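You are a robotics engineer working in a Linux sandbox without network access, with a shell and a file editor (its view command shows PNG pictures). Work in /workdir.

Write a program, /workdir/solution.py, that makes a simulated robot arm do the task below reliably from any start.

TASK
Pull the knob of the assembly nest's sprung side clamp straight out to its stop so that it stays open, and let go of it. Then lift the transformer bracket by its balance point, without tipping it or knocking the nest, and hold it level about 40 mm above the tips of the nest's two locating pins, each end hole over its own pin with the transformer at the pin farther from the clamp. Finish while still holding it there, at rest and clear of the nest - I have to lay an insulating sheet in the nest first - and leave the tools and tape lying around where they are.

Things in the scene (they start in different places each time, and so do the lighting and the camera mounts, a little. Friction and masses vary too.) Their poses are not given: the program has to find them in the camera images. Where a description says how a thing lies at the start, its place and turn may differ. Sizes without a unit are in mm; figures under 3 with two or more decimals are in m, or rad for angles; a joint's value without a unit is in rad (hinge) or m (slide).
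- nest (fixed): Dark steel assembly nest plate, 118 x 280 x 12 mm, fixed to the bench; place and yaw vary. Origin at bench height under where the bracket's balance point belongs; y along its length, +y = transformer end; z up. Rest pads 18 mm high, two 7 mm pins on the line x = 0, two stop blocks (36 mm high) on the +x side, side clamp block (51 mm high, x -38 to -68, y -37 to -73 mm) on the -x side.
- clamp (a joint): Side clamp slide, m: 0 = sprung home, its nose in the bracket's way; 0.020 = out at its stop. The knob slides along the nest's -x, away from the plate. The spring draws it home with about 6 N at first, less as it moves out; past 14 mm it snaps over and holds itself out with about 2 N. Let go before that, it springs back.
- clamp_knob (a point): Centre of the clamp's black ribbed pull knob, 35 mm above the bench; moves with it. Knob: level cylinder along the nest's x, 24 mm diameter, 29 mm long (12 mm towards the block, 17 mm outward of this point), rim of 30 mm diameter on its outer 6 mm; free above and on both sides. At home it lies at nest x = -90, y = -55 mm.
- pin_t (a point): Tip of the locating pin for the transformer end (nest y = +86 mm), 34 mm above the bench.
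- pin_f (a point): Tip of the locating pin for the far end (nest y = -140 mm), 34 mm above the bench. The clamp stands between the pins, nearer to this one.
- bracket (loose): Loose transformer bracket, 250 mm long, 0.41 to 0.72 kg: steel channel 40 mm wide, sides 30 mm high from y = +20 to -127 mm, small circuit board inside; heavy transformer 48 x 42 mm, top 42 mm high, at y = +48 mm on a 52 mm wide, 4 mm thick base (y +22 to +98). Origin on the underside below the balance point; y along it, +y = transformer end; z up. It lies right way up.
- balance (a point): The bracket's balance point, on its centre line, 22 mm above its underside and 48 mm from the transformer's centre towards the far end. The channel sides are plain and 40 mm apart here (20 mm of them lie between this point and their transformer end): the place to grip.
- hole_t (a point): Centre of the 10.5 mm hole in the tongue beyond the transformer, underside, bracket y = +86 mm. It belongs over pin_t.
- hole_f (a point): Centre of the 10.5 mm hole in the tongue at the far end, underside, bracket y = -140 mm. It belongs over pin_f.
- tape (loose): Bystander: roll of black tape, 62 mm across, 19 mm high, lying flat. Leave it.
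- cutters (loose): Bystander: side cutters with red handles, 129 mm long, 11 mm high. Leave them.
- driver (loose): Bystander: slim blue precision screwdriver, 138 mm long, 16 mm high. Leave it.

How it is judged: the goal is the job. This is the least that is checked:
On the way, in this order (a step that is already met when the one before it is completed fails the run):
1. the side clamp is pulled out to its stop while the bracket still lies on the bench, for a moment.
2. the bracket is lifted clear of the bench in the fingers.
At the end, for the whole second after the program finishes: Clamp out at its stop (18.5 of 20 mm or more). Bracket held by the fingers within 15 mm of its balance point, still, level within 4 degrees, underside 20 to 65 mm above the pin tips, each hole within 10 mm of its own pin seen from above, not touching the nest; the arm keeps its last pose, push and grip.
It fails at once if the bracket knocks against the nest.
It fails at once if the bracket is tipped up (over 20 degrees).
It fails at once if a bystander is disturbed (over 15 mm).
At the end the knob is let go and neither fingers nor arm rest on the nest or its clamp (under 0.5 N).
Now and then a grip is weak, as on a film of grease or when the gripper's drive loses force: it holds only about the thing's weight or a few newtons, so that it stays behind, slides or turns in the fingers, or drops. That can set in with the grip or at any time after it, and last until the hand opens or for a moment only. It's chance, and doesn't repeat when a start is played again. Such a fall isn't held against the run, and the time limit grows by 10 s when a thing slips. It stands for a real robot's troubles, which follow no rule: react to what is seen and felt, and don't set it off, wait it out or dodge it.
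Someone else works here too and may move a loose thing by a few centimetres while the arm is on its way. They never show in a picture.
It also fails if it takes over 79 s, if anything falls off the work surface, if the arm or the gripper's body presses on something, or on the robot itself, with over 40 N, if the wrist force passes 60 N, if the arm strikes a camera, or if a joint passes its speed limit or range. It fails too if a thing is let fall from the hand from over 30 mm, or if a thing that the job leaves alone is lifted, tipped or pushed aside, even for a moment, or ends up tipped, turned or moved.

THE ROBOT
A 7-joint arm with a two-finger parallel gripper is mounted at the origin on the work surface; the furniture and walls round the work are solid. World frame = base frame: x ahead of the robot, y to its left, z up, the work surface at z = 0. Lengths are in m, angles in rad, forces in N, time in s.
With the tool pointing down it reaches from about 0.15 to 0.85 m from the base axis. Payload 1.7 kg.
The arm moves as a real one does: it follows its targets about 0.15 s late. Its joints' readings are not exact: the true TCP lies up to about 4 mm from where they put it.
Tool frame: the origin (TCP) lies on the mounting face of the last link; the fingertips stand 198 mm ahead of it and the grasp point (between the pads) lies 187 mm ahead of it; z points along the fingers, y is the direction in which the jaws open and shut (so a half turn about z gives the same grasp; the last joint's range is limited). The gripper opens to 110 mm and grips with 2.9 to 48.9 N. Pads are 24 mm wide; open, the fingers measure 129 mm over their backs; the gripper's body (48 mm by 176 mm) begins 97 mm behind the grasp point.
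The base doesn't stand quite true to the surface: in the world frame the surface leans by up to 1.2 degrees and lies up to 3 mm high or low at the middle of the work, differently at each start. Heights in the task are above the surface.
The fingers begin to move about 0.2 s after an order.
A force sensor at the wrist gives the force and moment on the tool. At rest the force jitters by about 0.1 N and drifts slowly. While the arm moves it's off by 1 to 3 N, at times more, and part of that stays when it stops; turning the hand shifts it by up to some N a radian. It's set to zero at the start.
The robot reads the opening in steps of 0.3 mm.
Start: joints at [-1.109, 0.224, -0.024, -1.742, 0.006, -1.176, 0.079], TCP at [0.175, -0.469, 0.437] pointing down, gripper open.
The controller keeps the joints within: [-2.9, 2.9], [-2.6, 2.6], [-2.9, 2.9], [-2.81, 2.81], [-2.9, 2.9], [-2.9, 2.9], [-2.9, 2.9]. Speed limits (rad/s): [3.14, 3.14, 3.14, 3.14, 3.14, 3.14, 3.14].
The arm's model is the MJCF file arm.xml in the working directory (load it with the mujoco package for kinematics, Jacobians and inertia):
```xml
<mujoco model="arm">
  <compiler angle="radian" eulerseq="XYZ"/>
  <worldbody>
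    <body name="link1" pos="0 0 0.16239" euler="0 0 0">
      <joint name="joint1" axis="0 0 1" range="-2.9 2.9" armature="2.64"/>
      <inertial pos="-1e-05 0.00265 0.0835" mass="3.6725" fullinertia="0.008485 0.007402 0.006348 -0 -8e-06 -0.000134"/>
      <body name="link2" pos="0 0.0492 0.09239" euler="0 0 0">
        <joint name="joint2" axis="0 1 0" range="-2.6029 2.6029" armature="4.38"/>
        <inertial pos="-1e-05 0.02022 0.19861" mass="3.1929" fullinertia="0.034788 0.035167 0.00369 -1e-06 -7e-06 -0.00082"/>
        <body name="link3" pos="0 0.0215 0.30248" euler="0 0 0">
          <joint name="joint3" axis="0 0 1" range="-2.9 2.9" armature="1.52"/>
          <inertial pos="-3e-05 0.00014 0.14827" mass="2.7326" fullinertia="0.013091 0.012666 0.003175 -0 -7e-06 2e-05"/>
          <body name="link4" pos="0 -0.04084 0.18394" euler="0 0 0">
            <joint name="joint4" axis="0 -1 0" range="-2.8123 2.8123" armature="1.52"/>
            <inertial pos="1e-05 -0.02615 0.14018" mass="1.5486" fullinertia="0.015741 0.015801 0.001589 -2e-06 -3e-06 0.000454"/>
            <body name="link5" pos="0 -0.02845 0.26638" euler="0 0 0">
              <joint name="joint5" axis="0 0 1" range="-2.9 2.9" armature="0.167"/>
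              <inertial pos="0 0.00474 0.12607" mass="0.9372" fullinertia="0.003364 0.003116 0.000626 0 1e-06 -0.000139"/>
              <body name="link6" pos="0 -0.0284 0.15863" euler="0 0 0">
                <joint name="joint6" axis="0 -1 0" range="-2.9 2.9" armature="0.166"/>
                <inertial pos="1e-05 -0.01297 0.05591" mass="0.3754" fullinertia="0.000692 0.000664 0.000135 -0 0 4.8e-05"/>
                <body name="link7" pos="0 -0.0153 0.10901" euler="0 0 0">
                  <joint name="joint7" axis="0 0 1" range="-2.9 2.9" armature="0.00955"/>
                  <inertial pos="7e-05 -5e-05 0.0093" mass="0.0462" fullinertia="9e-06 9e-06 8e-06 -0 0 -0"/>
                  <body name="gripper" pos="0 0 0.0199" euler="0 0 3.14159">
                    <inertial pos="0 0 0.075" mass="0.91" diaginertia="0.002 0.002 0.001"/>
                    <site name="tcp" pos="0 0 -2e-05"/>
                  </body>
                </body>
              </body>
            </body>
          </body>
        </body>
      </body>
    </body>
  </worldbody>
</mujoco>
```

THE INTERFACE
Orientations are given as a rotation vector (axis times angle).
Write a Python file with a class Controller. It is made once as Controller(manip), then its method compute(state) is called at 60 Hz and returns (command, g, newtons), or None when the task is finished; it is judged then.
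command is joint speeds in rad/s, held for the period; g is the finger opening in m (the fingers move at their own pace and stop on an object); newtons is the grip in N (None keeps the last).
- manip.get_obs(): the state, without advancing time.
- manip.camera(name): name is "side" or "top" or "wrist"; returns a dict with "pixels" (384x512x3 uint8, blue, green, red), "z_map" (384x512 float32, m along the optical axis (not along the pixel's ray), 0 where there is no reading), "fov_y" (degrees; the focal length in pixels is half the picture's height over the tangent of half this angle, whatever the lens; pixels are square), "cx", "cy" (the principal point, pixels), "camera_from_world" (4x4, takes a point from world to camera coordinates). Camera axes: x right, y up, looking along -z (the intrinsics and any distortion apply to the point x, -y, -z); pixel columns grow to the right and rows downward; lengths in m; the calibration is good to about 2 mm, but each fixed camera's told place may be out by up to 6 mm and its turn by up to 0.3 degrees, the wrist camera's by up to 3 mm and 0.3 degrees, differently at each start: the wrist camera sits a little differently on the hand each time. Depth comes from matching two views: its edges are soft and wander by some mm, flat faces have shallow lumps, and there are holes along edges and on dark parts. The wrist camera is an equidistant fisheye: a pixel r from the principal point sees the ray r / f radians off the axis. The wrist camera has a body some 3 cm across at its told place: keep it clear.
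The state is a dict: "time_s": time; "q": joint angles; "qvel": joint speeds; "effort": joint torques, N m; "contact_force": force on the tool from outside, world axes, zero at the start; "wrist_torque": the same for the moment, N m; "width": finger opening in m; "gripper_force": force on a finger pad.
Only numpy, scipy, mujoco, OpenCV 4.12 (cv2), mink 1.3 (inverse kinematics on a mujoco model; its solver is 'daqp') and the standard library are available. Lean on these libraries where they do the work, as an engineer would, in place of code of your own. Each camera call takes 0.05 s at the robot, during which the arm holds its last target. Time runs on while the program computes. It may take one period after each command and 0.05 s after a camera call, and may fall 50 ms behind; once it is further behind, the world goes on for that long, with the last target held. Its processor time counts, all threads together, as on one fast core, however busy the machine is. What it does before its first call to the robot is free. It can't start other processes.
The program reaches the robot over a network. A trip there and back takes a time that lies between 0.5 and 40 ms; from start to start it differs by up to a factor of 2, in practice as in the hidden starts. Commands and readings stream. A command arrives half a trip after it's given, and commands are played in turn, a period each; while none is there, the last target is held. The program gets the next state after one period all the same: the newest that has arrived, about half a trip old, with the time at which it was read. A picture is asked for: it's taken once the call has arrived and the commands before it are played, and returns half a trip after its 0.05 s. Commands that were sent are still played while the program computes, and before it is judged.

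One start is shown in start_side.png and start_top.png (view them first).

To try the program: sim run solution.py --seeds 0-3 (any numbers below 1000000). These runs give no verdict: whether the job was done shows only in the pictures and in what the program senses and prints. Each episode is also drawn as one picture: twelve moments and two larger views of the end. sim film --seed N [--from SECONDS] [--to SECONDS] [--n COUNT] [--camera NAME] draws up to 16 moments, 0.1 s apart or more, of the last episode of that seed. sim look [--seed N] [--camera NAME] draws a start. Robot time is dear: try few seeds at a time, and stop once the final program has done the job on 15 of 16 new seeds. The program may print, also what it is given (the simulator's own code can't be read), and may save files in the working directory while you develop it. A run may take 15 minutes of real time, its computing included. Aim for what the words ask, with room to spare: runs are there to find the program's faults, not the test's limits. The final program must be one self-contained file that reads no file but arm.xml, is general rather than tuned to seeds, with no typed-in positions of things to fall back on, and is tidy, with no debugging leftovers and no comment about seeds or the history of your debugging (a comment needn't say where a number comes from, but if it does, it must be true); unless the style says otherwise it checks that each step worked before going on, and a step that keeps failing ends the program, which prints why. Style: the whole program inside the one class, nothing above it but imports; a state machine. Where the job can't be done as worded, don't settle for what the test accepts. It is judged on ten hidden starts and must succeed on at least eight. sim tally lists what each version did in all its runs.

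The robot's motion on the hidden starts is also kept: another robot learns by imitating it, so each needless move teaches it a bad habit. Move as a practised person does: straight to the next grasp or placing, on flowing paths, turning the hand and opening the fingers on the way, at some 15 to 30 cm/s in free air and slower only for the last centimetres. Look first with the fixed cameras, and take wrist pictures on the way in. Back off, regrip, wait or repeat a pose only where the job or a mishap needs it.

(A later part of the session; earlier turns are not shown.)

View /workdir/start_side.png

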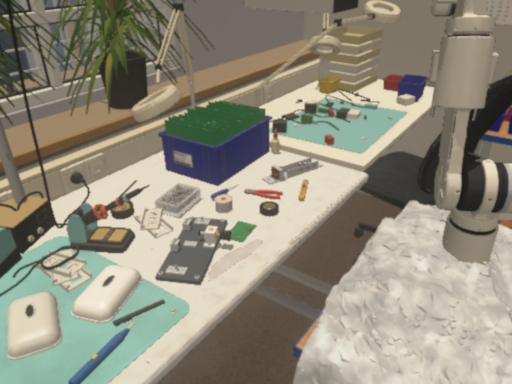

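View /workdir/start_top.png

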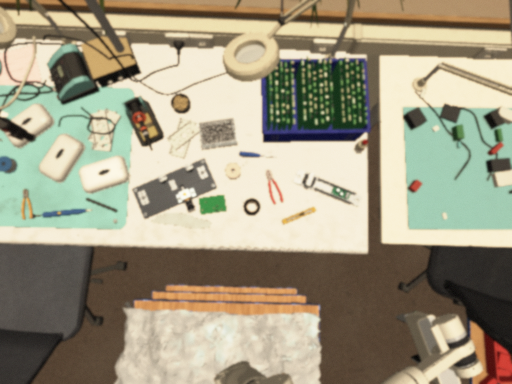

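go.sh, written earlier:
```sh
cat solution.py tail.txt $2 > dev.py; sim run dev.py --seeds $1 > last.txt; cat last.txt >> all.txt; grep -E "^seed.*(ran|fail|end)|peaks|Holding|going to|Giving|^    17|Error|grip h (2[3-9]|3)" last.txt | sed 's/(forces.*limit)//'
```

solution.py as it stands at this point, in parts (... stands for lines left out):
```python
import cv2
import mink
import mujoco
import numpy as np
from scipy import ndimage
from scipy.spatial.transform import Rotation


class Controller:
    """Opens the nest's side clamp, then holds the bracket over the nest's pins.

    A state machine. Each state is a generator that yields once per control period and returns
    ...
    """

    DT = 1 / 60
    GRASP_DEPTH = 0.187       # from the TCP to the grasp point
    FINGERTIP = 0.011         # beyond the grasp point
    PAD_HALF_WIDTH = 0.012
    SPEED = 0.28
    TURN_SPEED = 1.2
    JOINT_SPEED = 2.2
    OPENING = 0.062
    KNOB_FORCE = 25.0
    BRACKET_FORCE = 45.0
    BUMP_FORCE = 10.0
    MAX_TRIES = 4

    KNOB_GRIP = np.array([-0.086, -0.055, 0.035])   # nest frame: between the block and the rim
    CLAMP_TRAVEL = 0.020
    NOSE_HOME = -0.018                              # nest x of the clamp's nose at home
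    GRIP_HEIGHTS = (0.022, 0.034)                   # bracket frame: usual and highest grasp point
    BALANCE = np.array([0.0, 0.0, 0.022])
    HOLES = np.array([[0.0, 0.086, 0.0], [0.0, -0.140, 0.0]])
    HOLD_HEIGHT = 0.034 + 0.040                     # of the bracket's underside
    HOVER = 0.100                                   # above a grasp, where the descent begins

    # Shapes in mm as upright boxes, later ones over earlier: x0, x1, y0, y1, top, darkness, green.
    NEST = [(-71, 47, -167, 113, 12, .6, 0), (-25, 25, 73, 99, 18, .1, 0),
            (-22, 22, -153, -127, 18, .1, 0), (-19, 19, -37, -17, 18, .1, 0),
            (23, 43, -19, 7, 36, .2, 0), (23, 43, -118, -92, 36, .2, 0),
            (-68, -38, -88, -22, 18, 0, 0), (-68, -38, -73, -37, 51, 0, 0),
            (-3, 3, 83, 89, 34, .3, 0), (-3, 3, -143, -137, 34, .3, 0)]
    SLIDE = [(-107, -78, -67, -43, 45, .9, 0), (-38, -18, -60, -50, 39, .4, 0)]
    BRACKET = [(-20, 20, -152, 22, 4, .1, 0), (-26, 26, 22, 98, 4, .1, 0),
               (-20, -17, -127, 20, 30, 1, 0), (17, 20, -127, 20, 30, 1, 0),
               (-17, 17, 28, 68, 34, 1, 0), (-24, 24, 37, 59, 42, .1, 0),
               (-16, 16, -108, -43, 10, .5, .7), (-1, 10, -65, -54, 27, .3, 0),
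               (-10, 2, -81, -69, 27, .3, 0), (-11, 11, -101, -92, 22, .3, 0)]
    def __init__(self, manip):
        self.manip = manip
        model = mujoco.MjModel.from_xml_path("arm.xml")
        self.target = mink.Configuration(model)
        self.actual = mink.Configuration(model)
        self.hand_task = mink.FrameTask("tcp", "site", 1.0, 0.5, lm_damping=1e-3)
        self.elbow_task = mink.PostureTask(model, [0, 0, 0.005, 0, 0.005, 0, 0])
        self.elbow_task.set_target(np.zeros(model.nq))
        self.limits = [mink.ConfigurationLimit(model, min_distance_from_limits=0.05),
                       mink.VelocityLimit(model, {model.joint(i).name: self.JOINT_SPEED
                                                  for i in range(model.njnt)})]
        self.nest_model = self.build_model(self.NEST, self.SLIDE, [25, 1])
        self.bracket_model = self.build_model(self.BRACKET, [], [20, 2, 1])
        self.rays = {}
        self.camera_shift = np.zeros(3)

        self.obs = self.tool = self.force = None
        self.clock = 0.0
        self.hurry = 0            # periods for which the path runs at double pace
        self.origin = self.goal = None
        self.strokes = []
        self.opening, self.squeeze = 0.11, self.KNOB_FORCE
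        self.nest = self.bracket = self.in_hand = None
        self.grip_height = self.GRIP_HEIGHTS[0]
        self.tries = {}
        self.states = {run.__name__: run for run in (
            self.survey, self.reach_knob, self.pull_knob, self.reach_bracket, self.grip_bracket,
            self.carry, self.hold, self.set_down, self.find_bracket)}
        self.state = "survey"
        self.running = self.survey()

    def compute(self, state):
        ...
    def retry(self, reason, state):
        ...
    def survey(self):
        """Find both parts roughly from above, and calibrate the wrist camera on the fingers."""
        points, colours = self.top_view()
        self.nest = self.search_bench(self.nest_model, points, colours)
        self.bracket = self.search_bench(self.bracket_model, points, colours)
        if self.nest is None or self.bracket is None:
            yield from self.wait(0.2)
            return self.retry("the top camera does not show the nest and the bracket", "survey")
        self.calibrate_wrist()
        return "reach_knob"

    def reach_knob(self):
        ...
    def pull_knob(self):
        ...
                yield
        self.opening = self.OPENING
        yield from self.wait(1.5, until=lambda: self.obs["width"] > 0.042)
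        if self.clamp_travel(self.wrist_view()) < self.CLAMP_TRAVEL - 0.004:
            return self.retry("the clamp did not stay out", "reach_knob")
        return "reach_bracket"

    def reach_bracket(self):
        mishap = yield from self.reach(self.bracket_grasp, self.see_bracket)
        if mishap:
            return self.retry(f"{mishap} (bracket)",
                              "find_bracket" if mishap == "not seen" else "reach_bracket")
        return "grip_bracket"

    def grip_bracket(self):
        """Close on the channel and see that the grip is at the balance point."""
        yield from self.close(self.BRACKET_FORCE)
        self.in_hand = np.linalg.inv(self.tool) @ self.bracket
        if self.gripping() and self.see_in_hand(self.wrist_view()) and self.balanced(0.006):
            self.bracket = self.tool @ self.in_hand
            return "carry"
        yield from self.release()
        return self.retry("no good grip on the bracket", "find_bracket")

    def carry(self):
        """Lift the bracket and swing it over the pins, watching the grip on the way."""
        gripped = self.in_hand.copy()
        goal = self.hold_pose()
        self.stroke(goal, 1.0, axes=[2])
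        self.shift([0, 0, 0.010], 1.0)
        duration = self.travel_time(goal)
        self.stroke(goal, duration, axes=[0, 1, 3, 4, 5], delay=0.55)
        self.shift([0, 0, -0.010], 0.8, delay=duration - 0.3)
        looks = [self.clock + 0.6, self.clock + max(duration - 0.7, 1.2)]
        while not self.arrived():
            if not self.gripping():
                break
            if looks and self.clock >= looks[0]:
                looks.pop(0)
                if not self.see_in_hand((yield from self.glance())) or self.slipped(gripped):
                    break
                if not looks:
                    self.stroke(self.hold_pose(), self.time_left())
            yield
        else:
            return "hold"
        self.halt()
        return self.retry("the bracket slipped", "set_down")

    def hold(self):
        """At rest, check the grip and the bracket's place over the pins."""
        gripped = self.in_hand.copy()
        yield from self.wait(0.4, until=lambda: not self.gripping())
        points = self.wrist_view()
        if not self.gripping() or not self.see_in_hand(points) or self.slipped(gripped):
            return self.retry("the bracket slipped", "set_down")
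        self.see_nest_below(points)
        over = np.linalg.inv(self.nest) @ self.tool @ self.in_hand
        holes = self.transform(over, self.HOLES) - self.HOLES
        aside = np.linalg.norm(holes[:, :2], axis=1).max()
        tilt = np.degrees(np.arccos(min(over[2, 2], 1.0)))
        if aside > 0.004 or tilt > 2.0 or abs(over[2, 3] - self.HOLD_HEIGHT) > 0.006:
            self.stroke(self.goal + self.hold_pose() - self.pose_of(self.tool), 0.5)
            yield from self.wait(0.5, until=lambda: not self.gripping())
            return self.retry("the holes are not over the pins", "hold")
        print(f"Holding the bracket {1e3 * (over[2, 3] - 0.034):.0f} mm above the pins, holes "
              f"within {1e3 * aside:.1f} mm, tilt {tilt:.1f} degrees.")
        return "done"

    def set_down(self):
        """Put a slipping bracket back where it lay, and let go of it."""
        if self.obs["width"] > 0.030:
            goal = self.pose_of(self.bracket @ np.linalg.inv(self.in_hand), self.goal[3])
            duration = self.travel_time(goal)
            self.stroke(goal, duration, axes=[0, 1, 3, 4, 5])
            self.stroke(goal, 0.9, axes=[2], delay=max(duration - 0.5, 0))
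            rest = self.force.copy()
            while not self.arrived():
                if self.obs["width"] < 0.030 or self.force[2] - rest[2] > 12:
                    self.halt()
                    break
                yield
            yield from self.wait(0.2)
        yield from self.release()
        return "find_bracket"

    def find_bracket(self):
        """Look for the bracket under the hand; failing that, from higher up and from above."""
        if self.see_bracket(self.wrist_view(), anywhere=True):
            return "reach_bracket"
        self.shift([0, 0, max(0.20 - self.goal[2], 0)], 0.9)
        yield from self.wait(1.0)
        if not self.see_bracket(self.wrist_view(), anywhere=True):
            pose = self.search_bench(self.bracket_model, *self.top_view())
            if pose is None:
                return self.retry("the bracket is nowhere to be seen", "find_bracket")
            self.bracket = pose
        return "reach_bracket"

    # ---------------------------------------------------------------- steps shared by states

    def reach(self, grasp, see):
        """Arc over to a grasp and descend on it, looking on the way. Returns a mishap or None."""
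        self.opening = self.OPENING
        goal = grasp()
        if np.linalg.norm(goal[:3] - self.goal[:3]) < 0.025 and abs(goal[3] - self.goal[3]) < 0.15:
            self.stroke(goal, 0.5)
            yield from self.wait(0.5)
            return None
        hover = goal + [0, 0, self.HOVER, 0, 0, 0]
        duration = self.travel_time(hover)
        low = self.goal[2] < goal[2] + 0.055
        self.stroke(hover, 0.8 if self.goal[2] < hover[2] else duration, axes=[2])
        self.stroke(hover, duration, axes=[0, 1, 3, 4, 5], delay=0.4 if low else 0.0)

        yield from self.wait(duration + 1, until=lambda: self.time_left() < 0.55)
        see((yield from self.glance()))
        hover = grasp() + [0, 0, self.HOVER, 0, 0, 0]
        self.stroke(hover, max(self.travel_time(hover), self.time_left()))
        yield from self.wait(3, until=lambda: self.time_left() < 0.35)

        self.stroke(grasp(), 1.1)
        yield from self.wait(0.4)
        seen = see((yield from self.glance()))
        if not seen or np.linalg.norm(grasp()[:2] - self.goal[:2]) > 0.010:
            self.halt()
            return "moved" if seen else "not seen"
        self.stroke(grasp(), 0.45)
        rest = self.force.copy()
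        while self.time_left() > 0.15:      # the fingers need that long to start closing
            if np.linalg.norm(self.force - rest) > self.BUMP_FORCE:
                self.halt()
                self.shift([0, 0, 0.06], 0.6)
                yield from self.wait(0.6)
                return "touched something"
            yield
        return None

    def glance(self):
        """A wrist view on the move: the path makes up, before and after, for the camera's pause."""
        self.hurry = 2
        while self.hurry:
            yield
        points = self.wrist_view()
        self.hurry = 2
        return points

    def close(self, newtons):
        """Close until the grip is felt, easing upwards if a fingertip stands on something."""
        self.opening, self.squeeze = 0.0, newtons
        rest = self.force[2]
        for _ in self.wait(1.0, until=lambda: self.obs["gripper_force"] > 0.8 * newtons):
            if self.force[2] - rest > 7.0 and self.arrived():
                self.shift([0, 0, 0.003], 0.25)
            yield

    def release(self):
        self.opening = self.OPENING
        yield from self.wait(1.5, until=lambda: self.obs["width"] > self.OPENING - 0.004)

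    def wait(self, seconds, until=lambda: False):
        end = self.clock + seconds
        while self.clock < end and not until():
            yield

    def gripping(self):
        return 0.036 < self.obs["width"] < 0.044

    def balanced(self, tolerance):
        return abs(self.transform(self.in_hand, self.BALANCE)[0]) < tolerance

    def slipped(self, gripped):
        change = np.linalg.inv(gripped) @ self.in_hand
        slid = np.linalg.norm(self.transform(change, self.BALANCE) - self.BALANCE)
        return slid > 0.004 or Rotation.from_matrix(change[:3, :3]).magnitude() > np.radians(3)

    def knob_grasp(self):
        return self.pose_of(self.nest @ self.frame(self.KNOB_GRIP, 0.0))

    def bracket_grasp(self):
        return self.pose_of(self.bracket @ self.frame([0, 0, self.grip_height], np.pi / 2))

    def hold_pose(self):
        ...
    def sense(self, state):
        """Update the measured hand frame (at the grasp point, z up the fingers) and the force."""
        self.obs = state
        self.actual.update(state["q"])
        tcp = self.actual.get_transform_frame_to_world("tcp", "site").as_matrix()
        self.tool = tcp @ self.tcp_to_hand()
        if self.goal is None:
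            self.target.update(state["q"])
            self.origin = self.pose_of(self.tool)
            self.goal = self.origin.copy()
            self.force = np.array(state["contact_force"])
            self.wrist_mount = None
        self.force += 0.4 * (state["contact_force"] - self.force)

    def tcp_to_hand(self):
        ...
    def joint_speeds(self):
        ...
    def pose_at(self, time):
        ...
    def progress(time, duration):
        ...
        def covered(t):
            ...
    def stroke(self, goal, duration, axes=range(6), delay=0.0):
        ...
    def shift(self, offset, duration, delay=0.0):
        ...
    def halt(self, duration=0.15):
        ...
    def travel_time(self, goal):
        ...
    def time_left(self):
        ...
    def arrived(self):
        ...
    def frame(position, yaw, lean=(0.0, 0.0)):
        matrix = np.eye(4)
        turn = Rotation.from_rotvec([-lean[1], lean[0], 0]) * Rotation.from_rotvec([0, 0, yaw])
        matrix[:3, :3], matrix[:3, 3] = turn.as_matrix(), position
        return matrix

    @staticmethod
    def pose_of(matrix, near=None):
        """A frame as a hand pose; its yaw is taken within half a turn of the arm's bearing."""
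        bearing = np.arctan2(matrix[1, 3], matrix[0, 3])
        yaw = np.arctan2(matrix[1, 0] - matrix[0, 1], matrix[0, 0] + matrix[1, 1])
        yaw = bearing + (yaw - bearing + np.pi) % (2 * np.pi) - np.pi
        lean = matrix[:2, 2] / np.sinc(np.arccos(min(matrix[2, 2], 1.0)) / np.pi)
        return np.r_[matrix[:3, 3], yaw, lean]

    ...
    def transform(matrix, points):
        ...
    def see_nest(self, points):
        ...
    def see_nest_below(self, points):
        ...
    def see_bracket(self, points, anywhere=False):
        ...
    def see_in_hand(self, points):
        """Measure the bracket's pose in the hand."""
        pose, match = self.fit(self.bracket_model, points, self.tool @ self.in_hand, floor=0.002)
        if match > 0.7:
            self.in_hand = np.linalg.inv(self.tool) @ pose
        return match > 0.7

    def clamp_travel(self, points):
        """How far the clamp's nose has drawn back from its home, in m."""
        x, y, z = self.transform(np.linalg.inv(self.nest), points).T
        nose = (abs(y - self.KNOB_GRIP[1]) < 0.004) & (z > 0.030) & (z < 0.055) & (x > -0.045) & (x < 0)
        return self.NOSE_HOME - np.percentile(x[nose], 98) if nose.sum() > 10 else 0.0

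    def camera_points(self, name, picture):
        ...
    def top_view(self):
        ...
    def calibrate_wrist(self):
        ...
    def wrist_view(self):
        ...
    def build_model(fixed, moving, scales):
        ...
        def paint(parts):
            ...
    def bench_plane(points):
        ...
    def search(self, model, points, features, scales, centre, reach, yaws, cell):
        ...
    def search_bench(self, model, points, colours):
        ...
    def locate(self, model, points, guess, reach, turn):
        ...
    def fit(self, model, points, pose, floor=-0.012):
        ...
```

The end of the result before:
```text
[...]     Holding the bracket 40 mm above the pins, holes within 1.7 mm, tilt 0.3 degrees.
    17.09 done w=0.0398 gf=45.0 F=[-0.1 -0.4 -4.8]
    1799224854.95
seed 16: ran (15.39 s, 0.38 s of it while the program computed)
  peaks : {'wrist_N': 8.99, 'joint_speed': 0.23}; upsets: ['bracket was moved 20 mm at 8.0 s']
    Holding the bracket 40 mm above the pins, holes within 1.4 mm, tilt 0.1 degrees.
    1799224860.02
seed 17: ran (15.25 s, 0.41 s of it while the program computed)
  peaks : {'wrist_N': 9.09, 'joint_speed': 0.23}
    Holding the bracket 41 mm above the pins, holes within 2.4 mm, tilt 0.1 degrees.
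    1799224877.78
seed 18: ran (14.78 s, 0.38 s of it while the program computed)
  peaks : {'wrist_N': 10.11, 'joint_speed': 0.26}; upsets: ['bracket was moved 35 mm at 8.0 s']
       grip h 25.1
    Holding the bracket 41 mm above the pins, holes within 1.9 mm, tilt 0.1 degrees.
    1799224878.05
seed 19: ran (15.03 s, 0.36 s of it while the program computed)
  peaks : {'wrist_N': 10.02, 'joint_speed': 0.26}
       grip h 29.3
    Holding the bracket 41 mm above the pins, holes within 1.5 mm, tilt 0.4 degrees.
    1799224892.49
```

```bash
cd /workdir; awk '/^seed 14: /,/^seed 16: /' last.txt; python plot.py 854.95 9 14; cp a.png c.png; cp b.png d.png; python plot.py 848.37
```

View /workdir/c.png

View /workdir/d.png

View /workdir/a.png

```text
seed 14: ran (17.61 s, 0.42 s of it while the program computed)
  peaks (forces smoothed over 0.04 s; joint_speed as a share of its limit): {'wrist_N': 9.71, 'joint_speed': 0.35}
  printed:
    0.00 reach_knob w=0.1103 gf=0.0 F=[0. 0. 0.]
       nest [614.9, 296.2, -2.5, 50.5, -0.2, 0.5] 0.9 t 3.49
       nest [615.5, 294.8, -2.8, 50.9, -0.2, 0.5] 0.92 t 4.12
    4.65 pull_knob w=0.0619 gf=0.0 F=[ 0.3  0.4 -0.9]
       travel 18.8
    6.27 reach_bracket w=0.0426 gf=0.0 F=[-0.   0.7 -0.3]
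       brkt [611.2, -321.4, 2.0, -206.4, -0.3, 0.5] 0.95 t 9.26
       grip h 22.0
       brkt [611.1, -321.6, 1.7, -206.1, -0.3, 0.5] 0.94 t 9.87
       grip h 22.0
    10.39 grip_bracket w=0.0619 gf=0.0 F=[-0.5  0.3 -0.6]
       hand [-0.5  0.  -1.9] [-0.1  0.1  0.1] 0.97 t 10.81
    10.81 carry w=0.0398 gf=45.0 F=[ 2.7 -0.8  0. ]
       hand [-0.5  0.1 -1.9] [0.  0.1 0.1] 0.96 t 11.52
       hand [-0.5  0.4 -1.9] [-0.   0.1  0.5] 0.97 t 14.58
    15.82 hold w=0.0398 gf=45.0 F=[-0.9  1.8 -5.5]
       hand [-0.5  0.5 -1.9] [0.1 0.1 0.3] 0.96 t 16.22
       nest [615.8, 296.4, -3.0, 51.1, -0.2, 0.7] 0.89 t 16.22
    Holding the bracket 41 mm above the pins, holes within 2.4 mm, tilt 0.1 degrees.
    16.22 done w=0.0398 gf=45.0 F=[ 0.   0.2 -5.5]
    1799224848.37
seed 15: ran (18.47 s, 0.38 s of it while the program computed)
  peaks (forces smoothed over 0.04 s; joint_speed as a share of its limit): {'wrist_N': 9.82, 'joint_speed': 0.26}
  printed:
    0.00 reach_knob w=0.1103 gf=0.0 F=[0. 0. 0.]
       nest [530.4, 271.9, 0.5, 13.5, 0.2, -0.8] 0.9 t 3.2
       nest [530.7, 271.4, 0.5, 13.4, 0.2, -0.7] 0.92 t 3.82
    4.33 pull_knob w=0.0619 gf=0.0 F=[ 0.5 -0.6 -0.2]
       travel 18.9
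    5.93 reach_bracket w=0.0440 gf=0.0 F=[-0.4 -0.3  0.2]
       brkt [578.0, -345.0, -9.1, -109.6, 0.3, -1.1] 0.81 t 8.47
       grip h 22.0
       brkt [577.5, -344.7, -8.8, -109.2, 0.3, -1.2] 0.95 t 9.07
       grip h 22.0
    9.58 grip_bracket w=0.0619 gf=0.0 F=[-1.4 -0.9 -0.4]
       hand [-0.   0.2 -0.9] [-0.1  0.1 -0. ] 0.96 t 9.98
    9.98 carry w=0.0398 gf=39.5 F=[-0.1 -2.1 -0.2]
    10.6 s: the bracket slipped; going to set_down.
    10.55 set_down w=0.0339 gf=0.0 F=[-0.7  0.8  0.2]
       brkt [577.6, -343.7, -8.8, -109.2, 0.3, -1.1] 0.95 t 11.4
       grip h 22.0
    11.40 reach_bracket w=0.0585 gf=0.0 F=[-0.2 -0.4  0.2]
       brkt [577.6, -343.8, -8.8, -109.0, 0.3, -1.2] 0.94 t 11.75
       grip h 22.0
       brkt [577.3, -343.8, -8.8, -109.4, 0.3, -1.1] 0.94 t 12.35
       grip h 22.0
    12.86 grip_bracket w=0.0619 gf=0.0 F=[ 0.4  0.7 -0.9]
       hand [ 0.3  0.1 -0.9] [0.1 0.1 0.2] 0.96 t 13.26
    13.26 carry w=0.0398 gf=40.9 F=[-0.1  0.7  0.5]
       hand [ 0.1  0.1 -0.9] [0.1 0.1 0.2] 0.97 t 13.96
       hand [ 0.2 -0.3 -0.9] [ 0.2  0.1 -0.2] 0.97 t 15.46
    16.68 hold w=0.0398 gf=45.0 F=[-0.5  0.5 -4.2]
       hand [ 0.1  0.4 -0.9] [0.1 0.1 0.5] 0.96 t 17.09
       nest [531.2, 271.2, 0.8, 13.5, 0.0, -0.4] 0.9 t 17.09
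    Holding the bracket 40 mm above the pins, holes within 1.7 mm, tilt 0.3 degrees.
    17.09 done w=0.0398 gf=45.0 F=[-0.1 -0.4 -4.8]
    1799224854.95
seed 16: ran (15.39 s, 0.38 s of it while the program computed)
[0.022, 0.022, 0.024, 0.031, 0.036, 0.036, 0.037, 0.042, 0.042, 0.044, 0.063, 0.458]
[0.001, 0.001, 0.009, 0.02, 0.021, 0.024, 0.032, 0.033, 0.038, 0.041, 0.047, 0.501]
```

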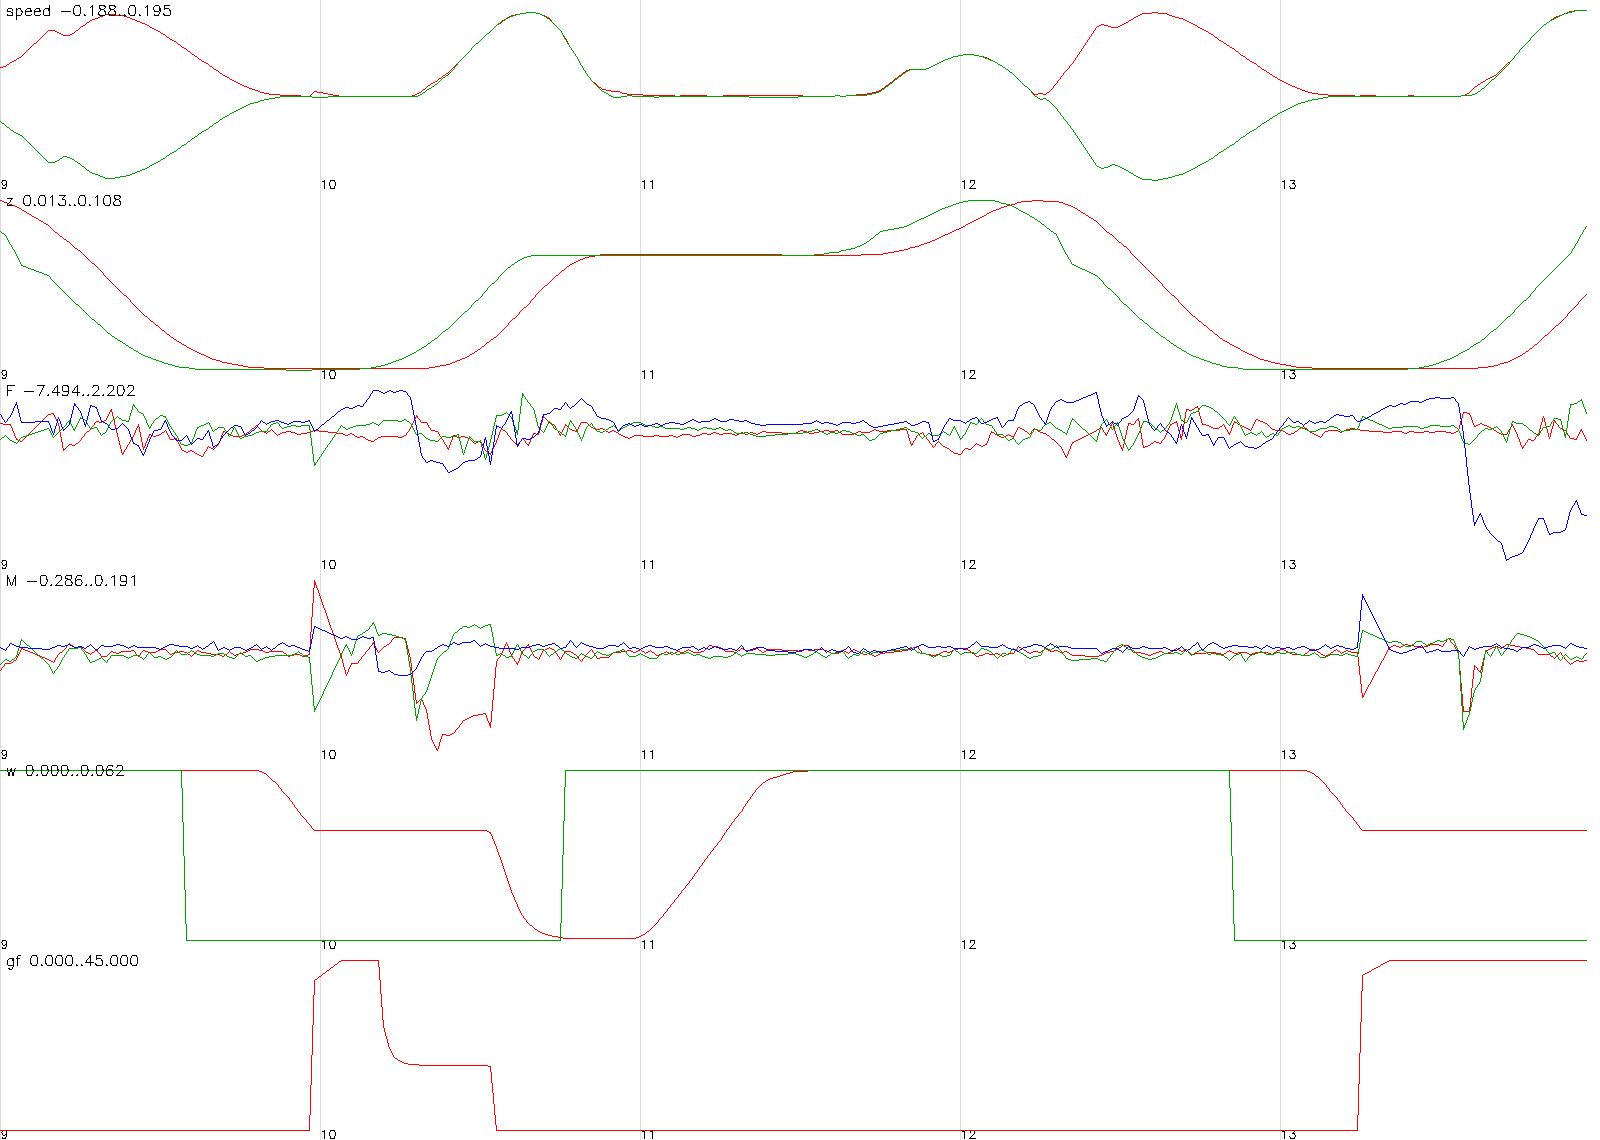

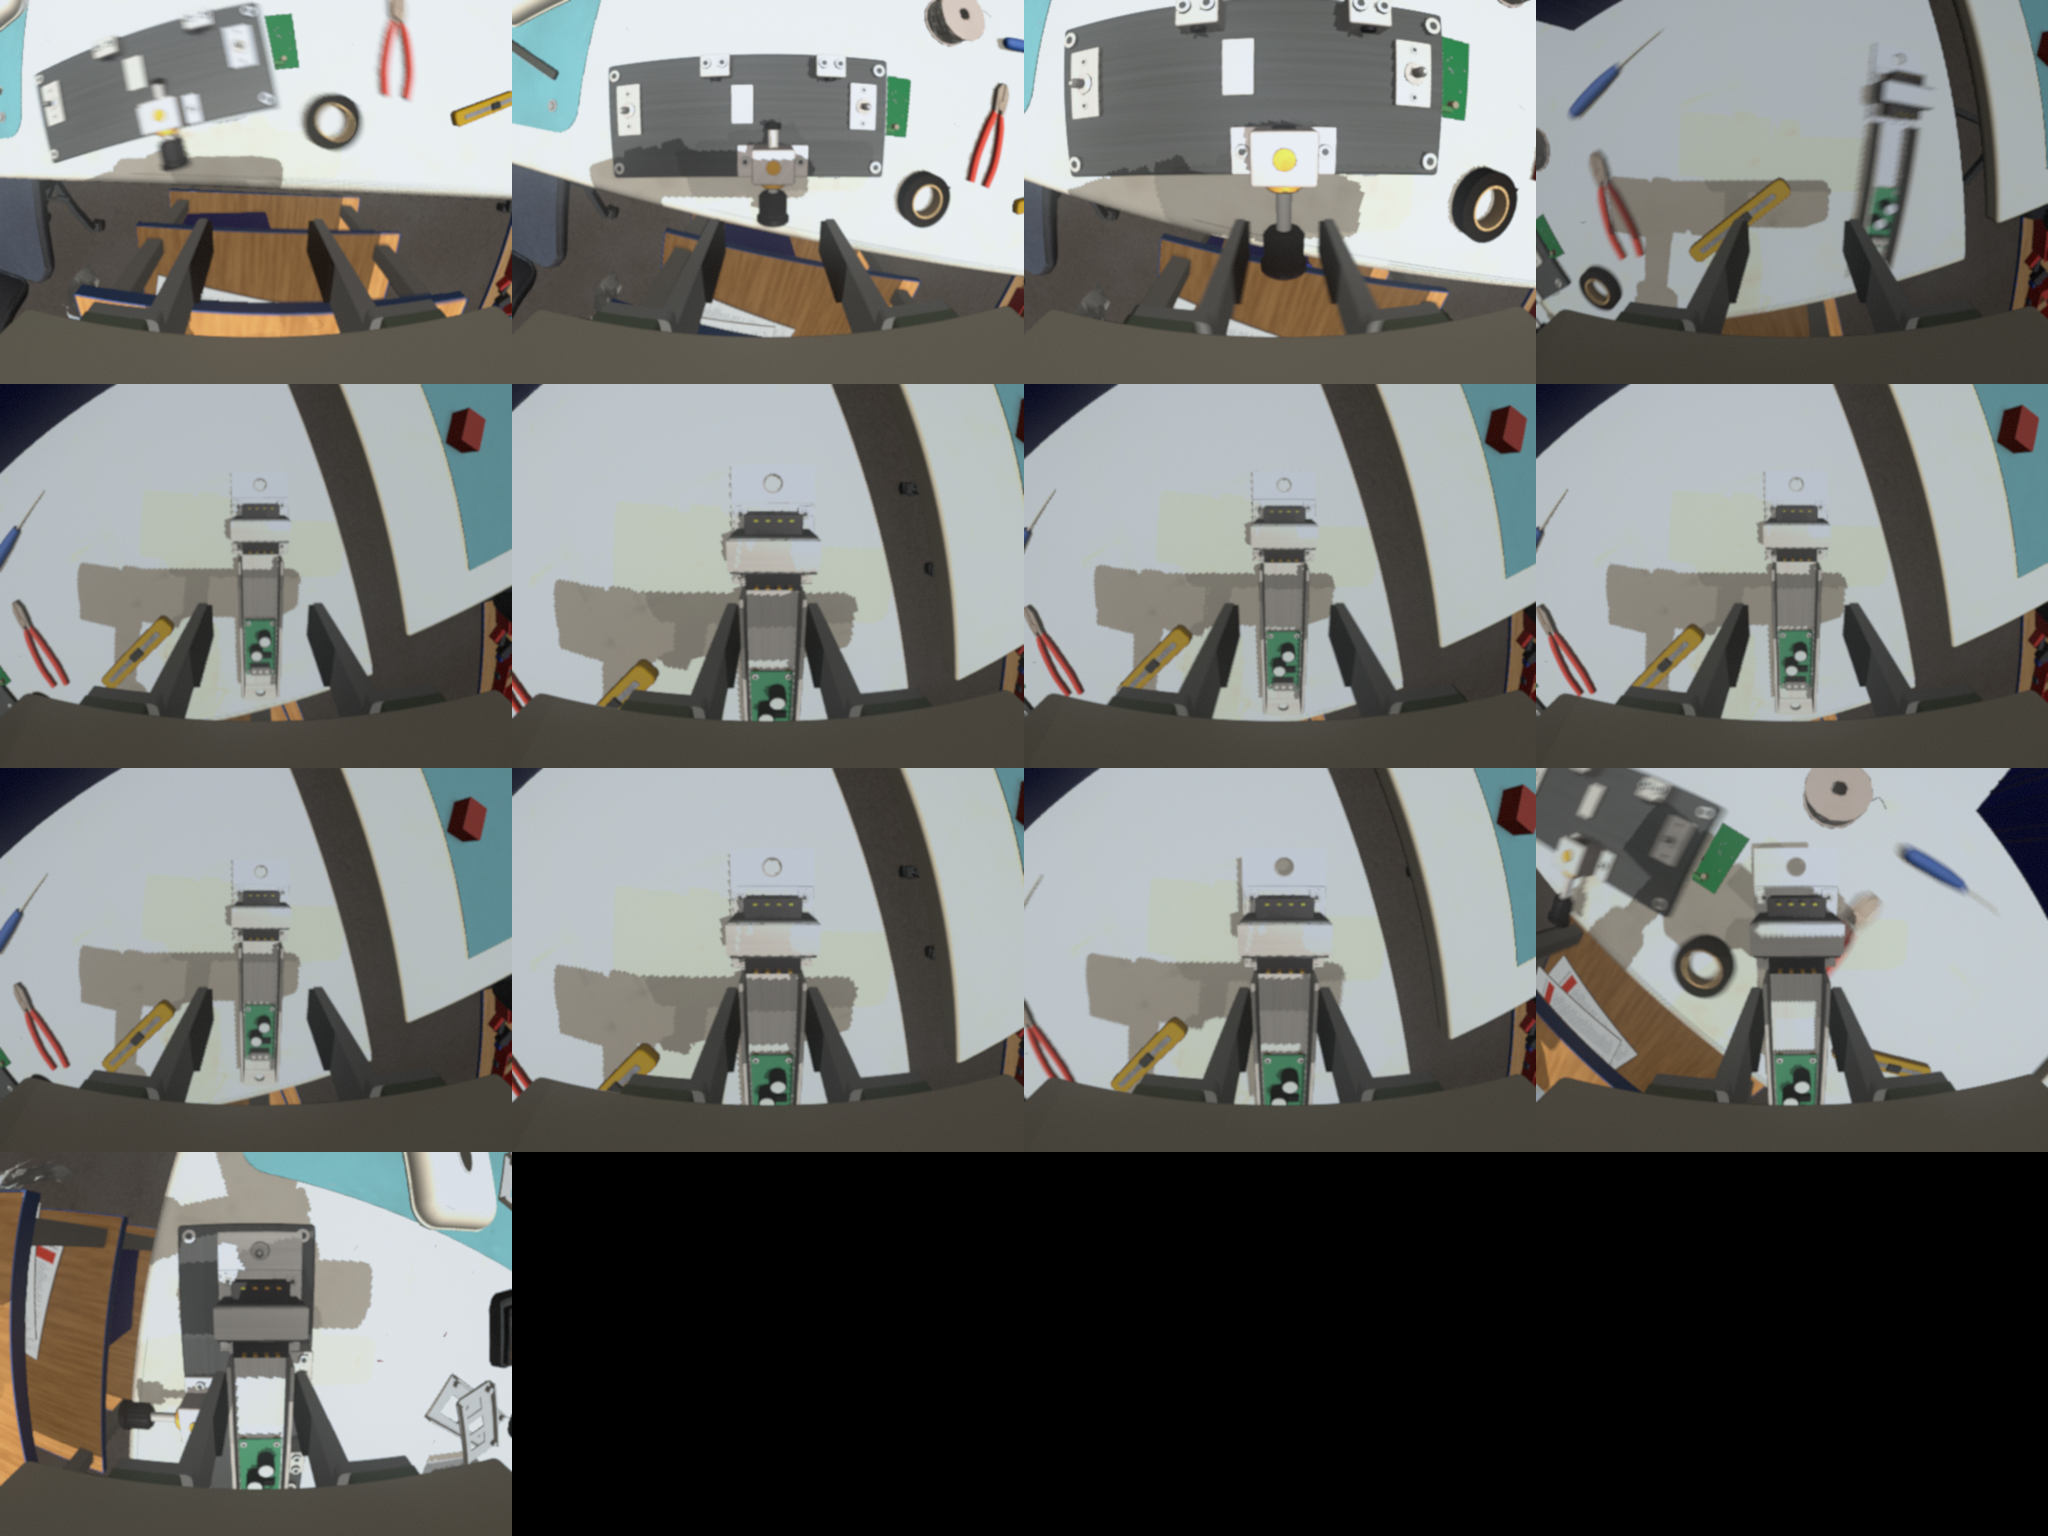

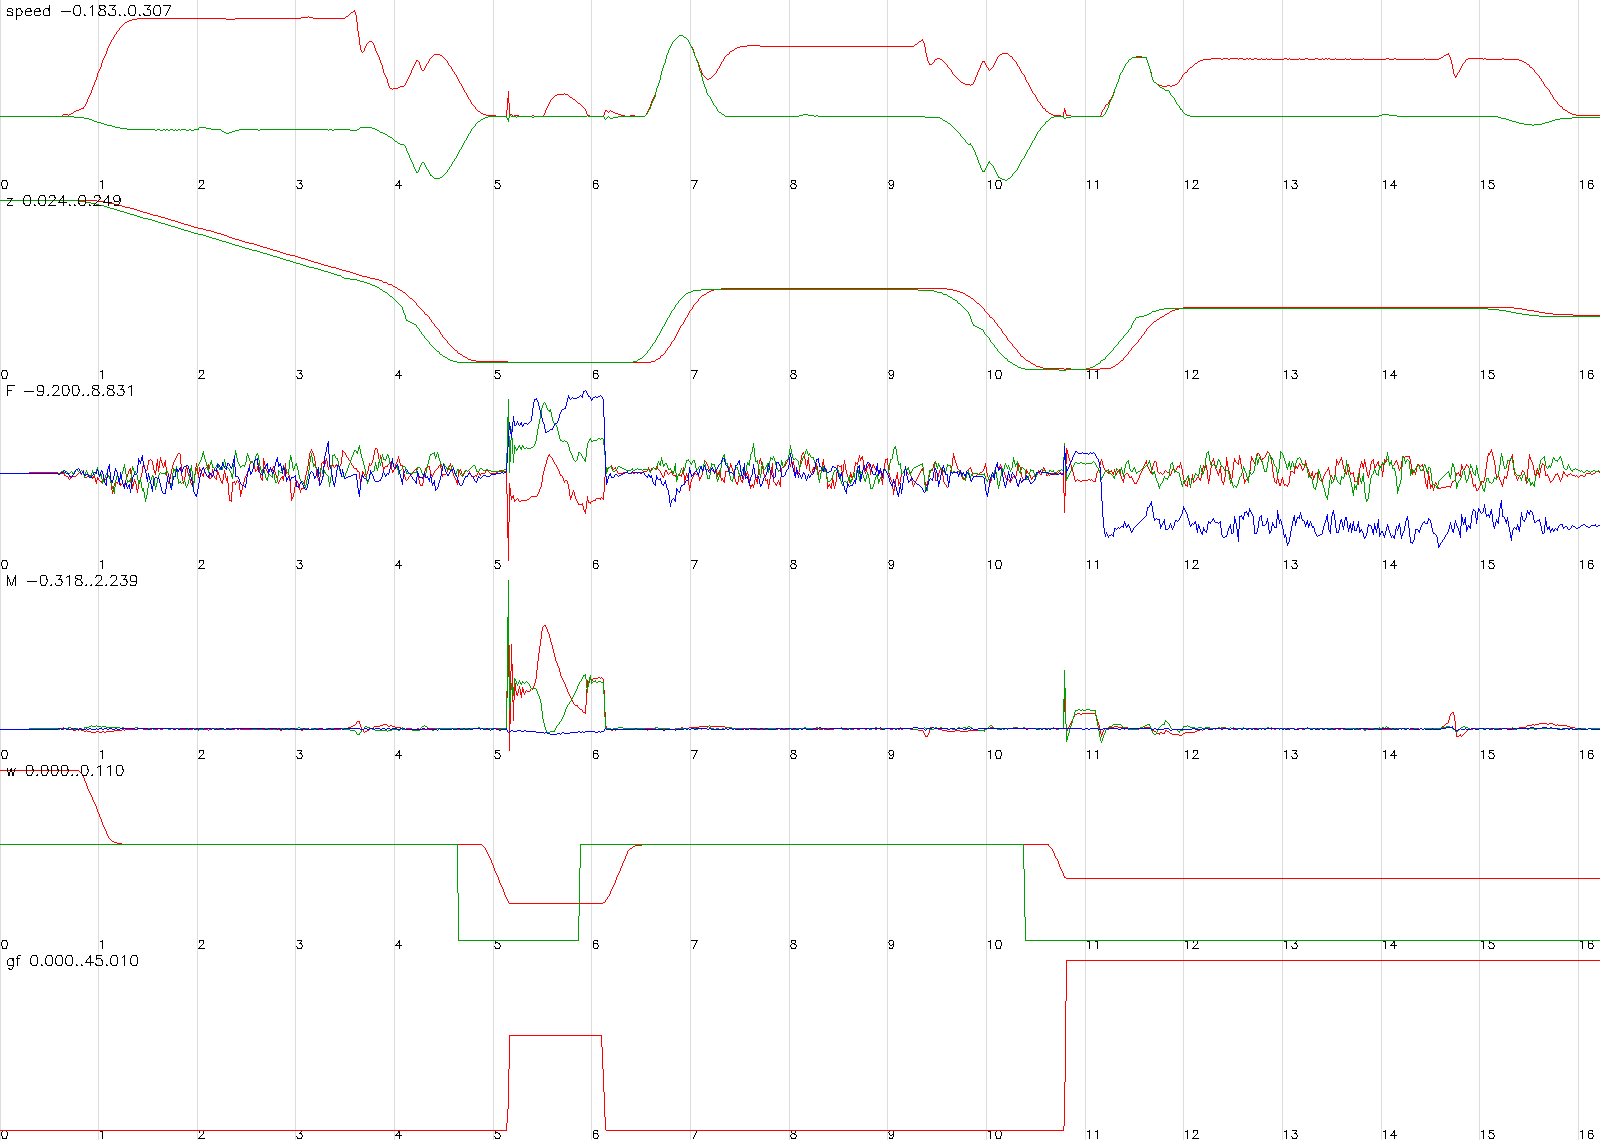

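```bash
cd /workdir; python - <<'E'
s=open('solution.py').read()
def R(a,b):
    global s
    assert a in s,a
    s=s.replace(a,b)
def between(a,b,new):
    global s
    i=s.index(a); j=s.index(b,i); s=s[:i]+new+s[j:]
R("from scipy.spatial.transform","from scipy.spatial import cKDTree\nfrom scipy.spatial.transform")
R("    TURN_SPEED = 1.2\n","    TURN_SPEED = 1.3\n    MAX_TWIST = 2.7           # of the hand's yaw from the arm's bearing\n")
R("    HOLD_HEIGHT = 0.034 + 0.040                     # of the bracket's underside\n",
  "    ENDS = np.array([[0.0, 0.098, 0.0], [0.0, -0.152, 0.0]])\n    PIN_HEIGHT = 0.034\n    HOLD_HEIGHT = PIN_HEIGHT + 0.040                # of the bracket's underside\n")
R("over[2, 3] - 0.034)","over[2, 3] - self.PIN_HEIGHT)")
between("        self.camera_shift","        self.tries = {}","""        self.told_mount = self.wrist_mount = None

        self.obs = self.tool = self.force = None
        self.clock = 0.0
        self.hurry = 0            # periods for which the path runs at double pace
        self.origin = self.goal = None
        self.strokes = []
        self.opening, self.squeeze = self.OPENING, self.KNOB_FORCE
        self.nest = self.bracket = self.in_hand = self.free_place = self.obstacles = None
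        self.grip_height, self.grip_yaw = self.GRIP_HEIGHTS[0], np.pi / 2
""")
R("            self.wrist_mount = None\n","")
R("        self.calibrate_wrist()\n","""        self.obstacles = cKDTree(points[(points[:, 2] > 0.075) & (points[:, 2] < 0.22), :2])
        self.calibrate_wrist()
""")
R("""    def reach_bracket(self):
""","""    def reach_bracket(self):
        self.grip_yaw = min((np.pi / 2, -np.pi / 2), key=self.turning_cost)
""")
R("self.frame([0, 0, self.grip_height], np.pi / 2)","self.frame([0, 0, self.grip_height], self.grip_yaw)")
between("    def grip_bracket","    def hold(self)",'''    def grip_bracket(self):
        """Close on the channel and see that the grip is firm and at the balance point."""
        yield from self.close(self.BRACKET_FORCE)
        self.in_hand = np.linalg.inv(self.tool) @ self.bracket
        if (self.firm() and self.see_in_hand(self.wrist_view())
                and abs(self.transform(self.in_hand, self.BALANCE)[0]) < 0.006):
            if self.free_place is None:
                self.free_place = self.tool @ self.in_hand
            return "carry"
        yield from self.release()
        return self.retry("no good grip on the bracket", "find_bracket")

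    def carry(self):
        """Lift the bracket and swing it over the pins, watching the grip on the way."""
        gripped = self.in_hand
        goal = self.hold_pose()
        self.shift([0, 0, max(goal[2] + 0.010 - self.goal[2], 0.055)], 1.0)
        self.swing(goal, delay=0.55)
        self.stroke(goal, 0.8, delay=max(self.time_left() - 0.85, 0.8))
        looks = [self.clock + 0.6, self.clock + max(self.time_left() - 1.25, 1.0)]
        while self.firm():
            if self.arrived():
                return "hold"
            if looks and self.clock >= looks[0]:
                looks.pop(0)
                if not self.see_in_hand((yield from self.glance())) or self.slipped(gripped):
                    break
                if not looks:
                    self.stroke(self.hold_pose(), self.time_left())
            yield
        self.halt()
        return self.retry("the grip on the bracket gave way", "set_down")

''')
R("gripped = self.in_hand.copy()","gripped = self.in_hand")
R("not self.gripping()","not self.firm()")
R('"the bracket slipped"','"the grip on the bracket gave way"')
between("    def set_down","    # ---------------------------------------------------------------- steps",'''    def set_down(self):
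        """Put a slipping bracket back where it lay, unless it is lost already, and open the hand."""
        if self.holding():
            goal = self.pose_of(self.free_place @ np.linalg.inv(self.in_hand))
            height = max(self.goal[2] - goal[2], 0)
            if np.linalg.norm(goal[:2] - self.goal[:2]) > 0.02:
                self.swing(goal)
            self.stroke(goal, 0.3 + 8 * height, delay=max(self.time_left() - 0.4, 0))
            rest = self.force[2]
            yield from self.wait(self.time_left() + 0.1, until=lambda: (
                not self.holding() or self.force[2] - rest > 1.5 * self.BUMP_FORCE))
            self.halt()
        self.bracket = self.tool @ self.in_hand
        yield from self.release()
        return "find_bracket"

    def find_bracket(self):
        """Look for the bracket under the hand; failing that, from high over where it was last."""
        if self.see_bracket(self.wrist_view(), anywhere=True):
            return "reach_bracket"
        lookout = np.r_[self.bracket[:2, 3], 0.22, self.goal[3], 0, 0]
        self.stroke(lookout, 1.0, axes=[2])
        self.stroke(lookout, self.travel_time(lookout), delay=0.4)
        yield from self.wait(self.time_left() + 0.1)
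        if not self.see_bracket(self.wrist_view(), anywhere=True):
            pose = self.search_bench(self.bracket_model, *self.top_view())
            if pose is None:
                return self.retry("the bracket is not to be seen right way up", "find_bracket")
            self.bracket = pose
        return "reach_bracket"

''')
between("    def reach(self","    def glance",'''    def reach(self, grasp, see):
        """Arc over to a grasp and descend on it, looking on the way. Returns a mishap or None."""
        way = grasp() - self.goal
        aside, above = np.linalg.norm(way[:2]), -way[2]
        if aside < (0.025 if above < 0.015 else 0.008) and abs(way[3]) < 0.15:
            self.stroke(grasp(), 0.3 + 2.5 * np.linalg.norm(way[:3]) ** 0.5)
            return (yield from self.touch_down())

        rise = self.HOVER if aside > 0.06 else np.clip(above, 0.06, self.HOVER)
        hover = np.array([0, 0, rise, 0, 0, 0])
        duration = self.travel_time(grasp())
        self.stroke(grasp() + hover, 0.8 if above < rise else max(duration, 0.8), axes=[2])
        self.stroke(grasp() + hover, duration, delay=0.4 if above < 0.055 else 0.0)
        if aside > 0.06:
            yield from self.wait(self.time_left() - 0.55)
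            see((yield from self.glance()))
            self.stroke(grasp() + hover, max(self.travel_time(grasp()), self.time_left()))
        yield from self.wait(self.time_left() - (0.35 if rise > 0.09 else 0.2))

        self.stroke(grasp(), 1.1)
        yield from self.wait(0.4)
        seen = see((yield from self.glance()))
        way = grasp() - self.goal
        if not seen or np.linalg.norm(way[:2]) > 0.010 or abs(way[3]) > 0.15:
            self.halt()
            return "moved" if seen else "not seen"
        self.stroke(grasp(), 0.45)
        return (yield from self.touch_down())

    def touch_down(self):
        """Run out the motion until it is time to order the fingers shut; back off from a bump."""
        rest = self.force.copy()
        while self.time_left() > 0.15:
            if np.linalg.norm(self.force - rest) > self.BUMP_FORCE:
                self.halt(0.05)
                self.shift([0, 0, 0.06], 0.6)
                yield from self.wait(0.7)
                return "touched something"
            yield
        return None

    def swing(self, goal, delay=0.0):
        """Move the held bracket across, bowing towards the base if an end would pass near a wall."""
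        duration = self.travel_time(goal)
        inward = -np.r_[(goal + self.goal)[:2], 0]
        inward /= np.linalg.norm(inward)
        self.stroke(goal, duration, axes=[0, 1, 3, 4, 5], delay=delay)
        ends = self.transform(self.in_hand, self.ENDS)
        for _ in range(6):
            poses = [self.pose_at(self.clock + delay + t) for t in np.linspace(0, duration, 15)]
            path = [self.transform(self.frame(pose[:3], pose[3]), ends)[:, :2] for pose in poses]
            gaps = self.obstacles.query(path, k=[5], distance_upper_bound=0.1)[0].min(axis=(1, 2))
            if gaps.min() > min(0.055, gaps[0] - 0.005, gaps[-1] - 0.005):
                return
            self.shift(0.02 * inward, duration / 2, delay)
            self.shift(-0.02 * inward, duration / 2, delay + duration / 2)

''')
between("    def gripping","    def knob_grasp",'''    def holding(self):
        return 0.036 < self.obs["width"] < 0.044

    def firm(self):
        return self.holding() and self.obs["gripper_force"] > 0.7 * self.squeeze

    def slipped(self, gripped):
        """Whether the bracket has slid or turned in the fingers since it lay in them as gripped."""
        slide = self.transform(self.in_hand, self.BALANCE) - self.transform(gripped, self.BALANCE)
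        turn = Rotation.from_matrix(gripped[:3, :3].T @ self.in_hand[:3, :3]).magnitude()
        return abs(slide[2]) > 0.0015 or abs(slide[0]) > 0.004 or turn > np.radians(2.5)

    def turning_cost(self, grip_yaw):
        """How far the hand turns to the bracket and on to the nest, gripping this way round."""
        grasp, held = (self.pose_of(part @ self.frame([0, 0, 0], grip_yaw))
                       for part in (self.bracket, self.nest))
        twist = max(abs(pose[3] - np.arctan2(pose[1], pose[0])) for pose in (grasp, held))
        turning = abs(grasp[3] - self.goal[3]) + abs(held[3] - grasp[3])
        return turning + (100 * twist if twist > self.MAX_TWIST else 0)

''')
R("def pose_of(matrix, near=None)","def pose_of(matrix)")
R("""        self.actual.update""","""        self.actual.update""")
open('solution.py','w').write(s)
t=open('tail.txt').read()
t=t.replace("s.frame([0,0,0],np.pi/2)","s.frame([0,0,0],s.grip_yaw)").replace("    def clamp_travel","    def swing(s,*a,**k):\n        n=len(s.strokes); super().swing(*a,**k); print('   bow',(len(s.strokes)-n-1)*10,'side',np.sign(s.grip_yaw))\n    def clamp_travel")
open('tail.txt','w').write(t)
E
sh go.sh 14-14 >/dev/null; cat last.txt
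```

```text
seed 14: ran (15.35 s, 0.38 s of it while the program computed)
  peaks (forces smoothed over 0.04 s; joint_speed as a share of its limit): {'wrist_N': 9.45, 'joint_speed': 0.45}
  printed:
    0.00 reach_knob w=0.1103 gf=0.0 F=[0. 0. 0.]
       nest [615.6, 295.4, -2.5, 50.6, -0.2, 0.5] 0.91 t 3.45
       nest [615.4, 295.2, -2.8, 50.9, -0.2, 0.5] 0.92 t 4.08
    4.61 pull_knob w=0.0619 gf=0.0 F=[-0.3 -0.3 -0.2]
       travel 19.5
    6.22 reach_bracket w=0.0426 gf=0.0 F=[ 0.5  0.2 -0.4]
       brkt [611.0, -321.3, 1.7, -206.0, -0.2, 0.3] 0.8 t 8.53
       grip h 22.0
       brkt [610.6, -321.3, 1.6, -206.1, -0.2, 0.3] 0.88 t 9.14
       grip h 22.0
    9.67 grip_bracket w=0.0619 gf=0.0 F=[ 1.5  0.5 -0.5]
       hand [ 0.1 -0.1 -1.9] [ 0.1 -0.1 -0. ] 0.85 t 10.08
       bow 20 side -1.0
    10.08 carry w=0.0398 gf=45.0 F=[-0.1  0.4 -1.7]
       hand [ 0.1  0.2 -2. ] [ 0.  -0.1 -0.1] 0.84 t 10.79
       hand [ 0.   0.1 -1.9] [ 0.  -0.1 -0.1] 0.86 t 12.32
    13.56 hold w=0.0398 gf=45.0 F=[ 0.7  0.1 -6.4]
       hand [ 0.1 -0.  -2. ] [-0.  -0.1 -0.1] 0.84 t 13.96
       nest [615.3, 295.0, -3.0, 51.2, -0.5, 0.6] 0.93 t 13.96
    Holding the bracket 41 mm above the pins, holes within 1.3 mm, tilt 0.2 degrees.
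    13.96 done w=0.0398 gf=45.0 F=[ 0.3  0.  -5.4]
    1799225051.82
seed 14 drawn, picture: /workdir/pics/film_36_14.png
1 run
```

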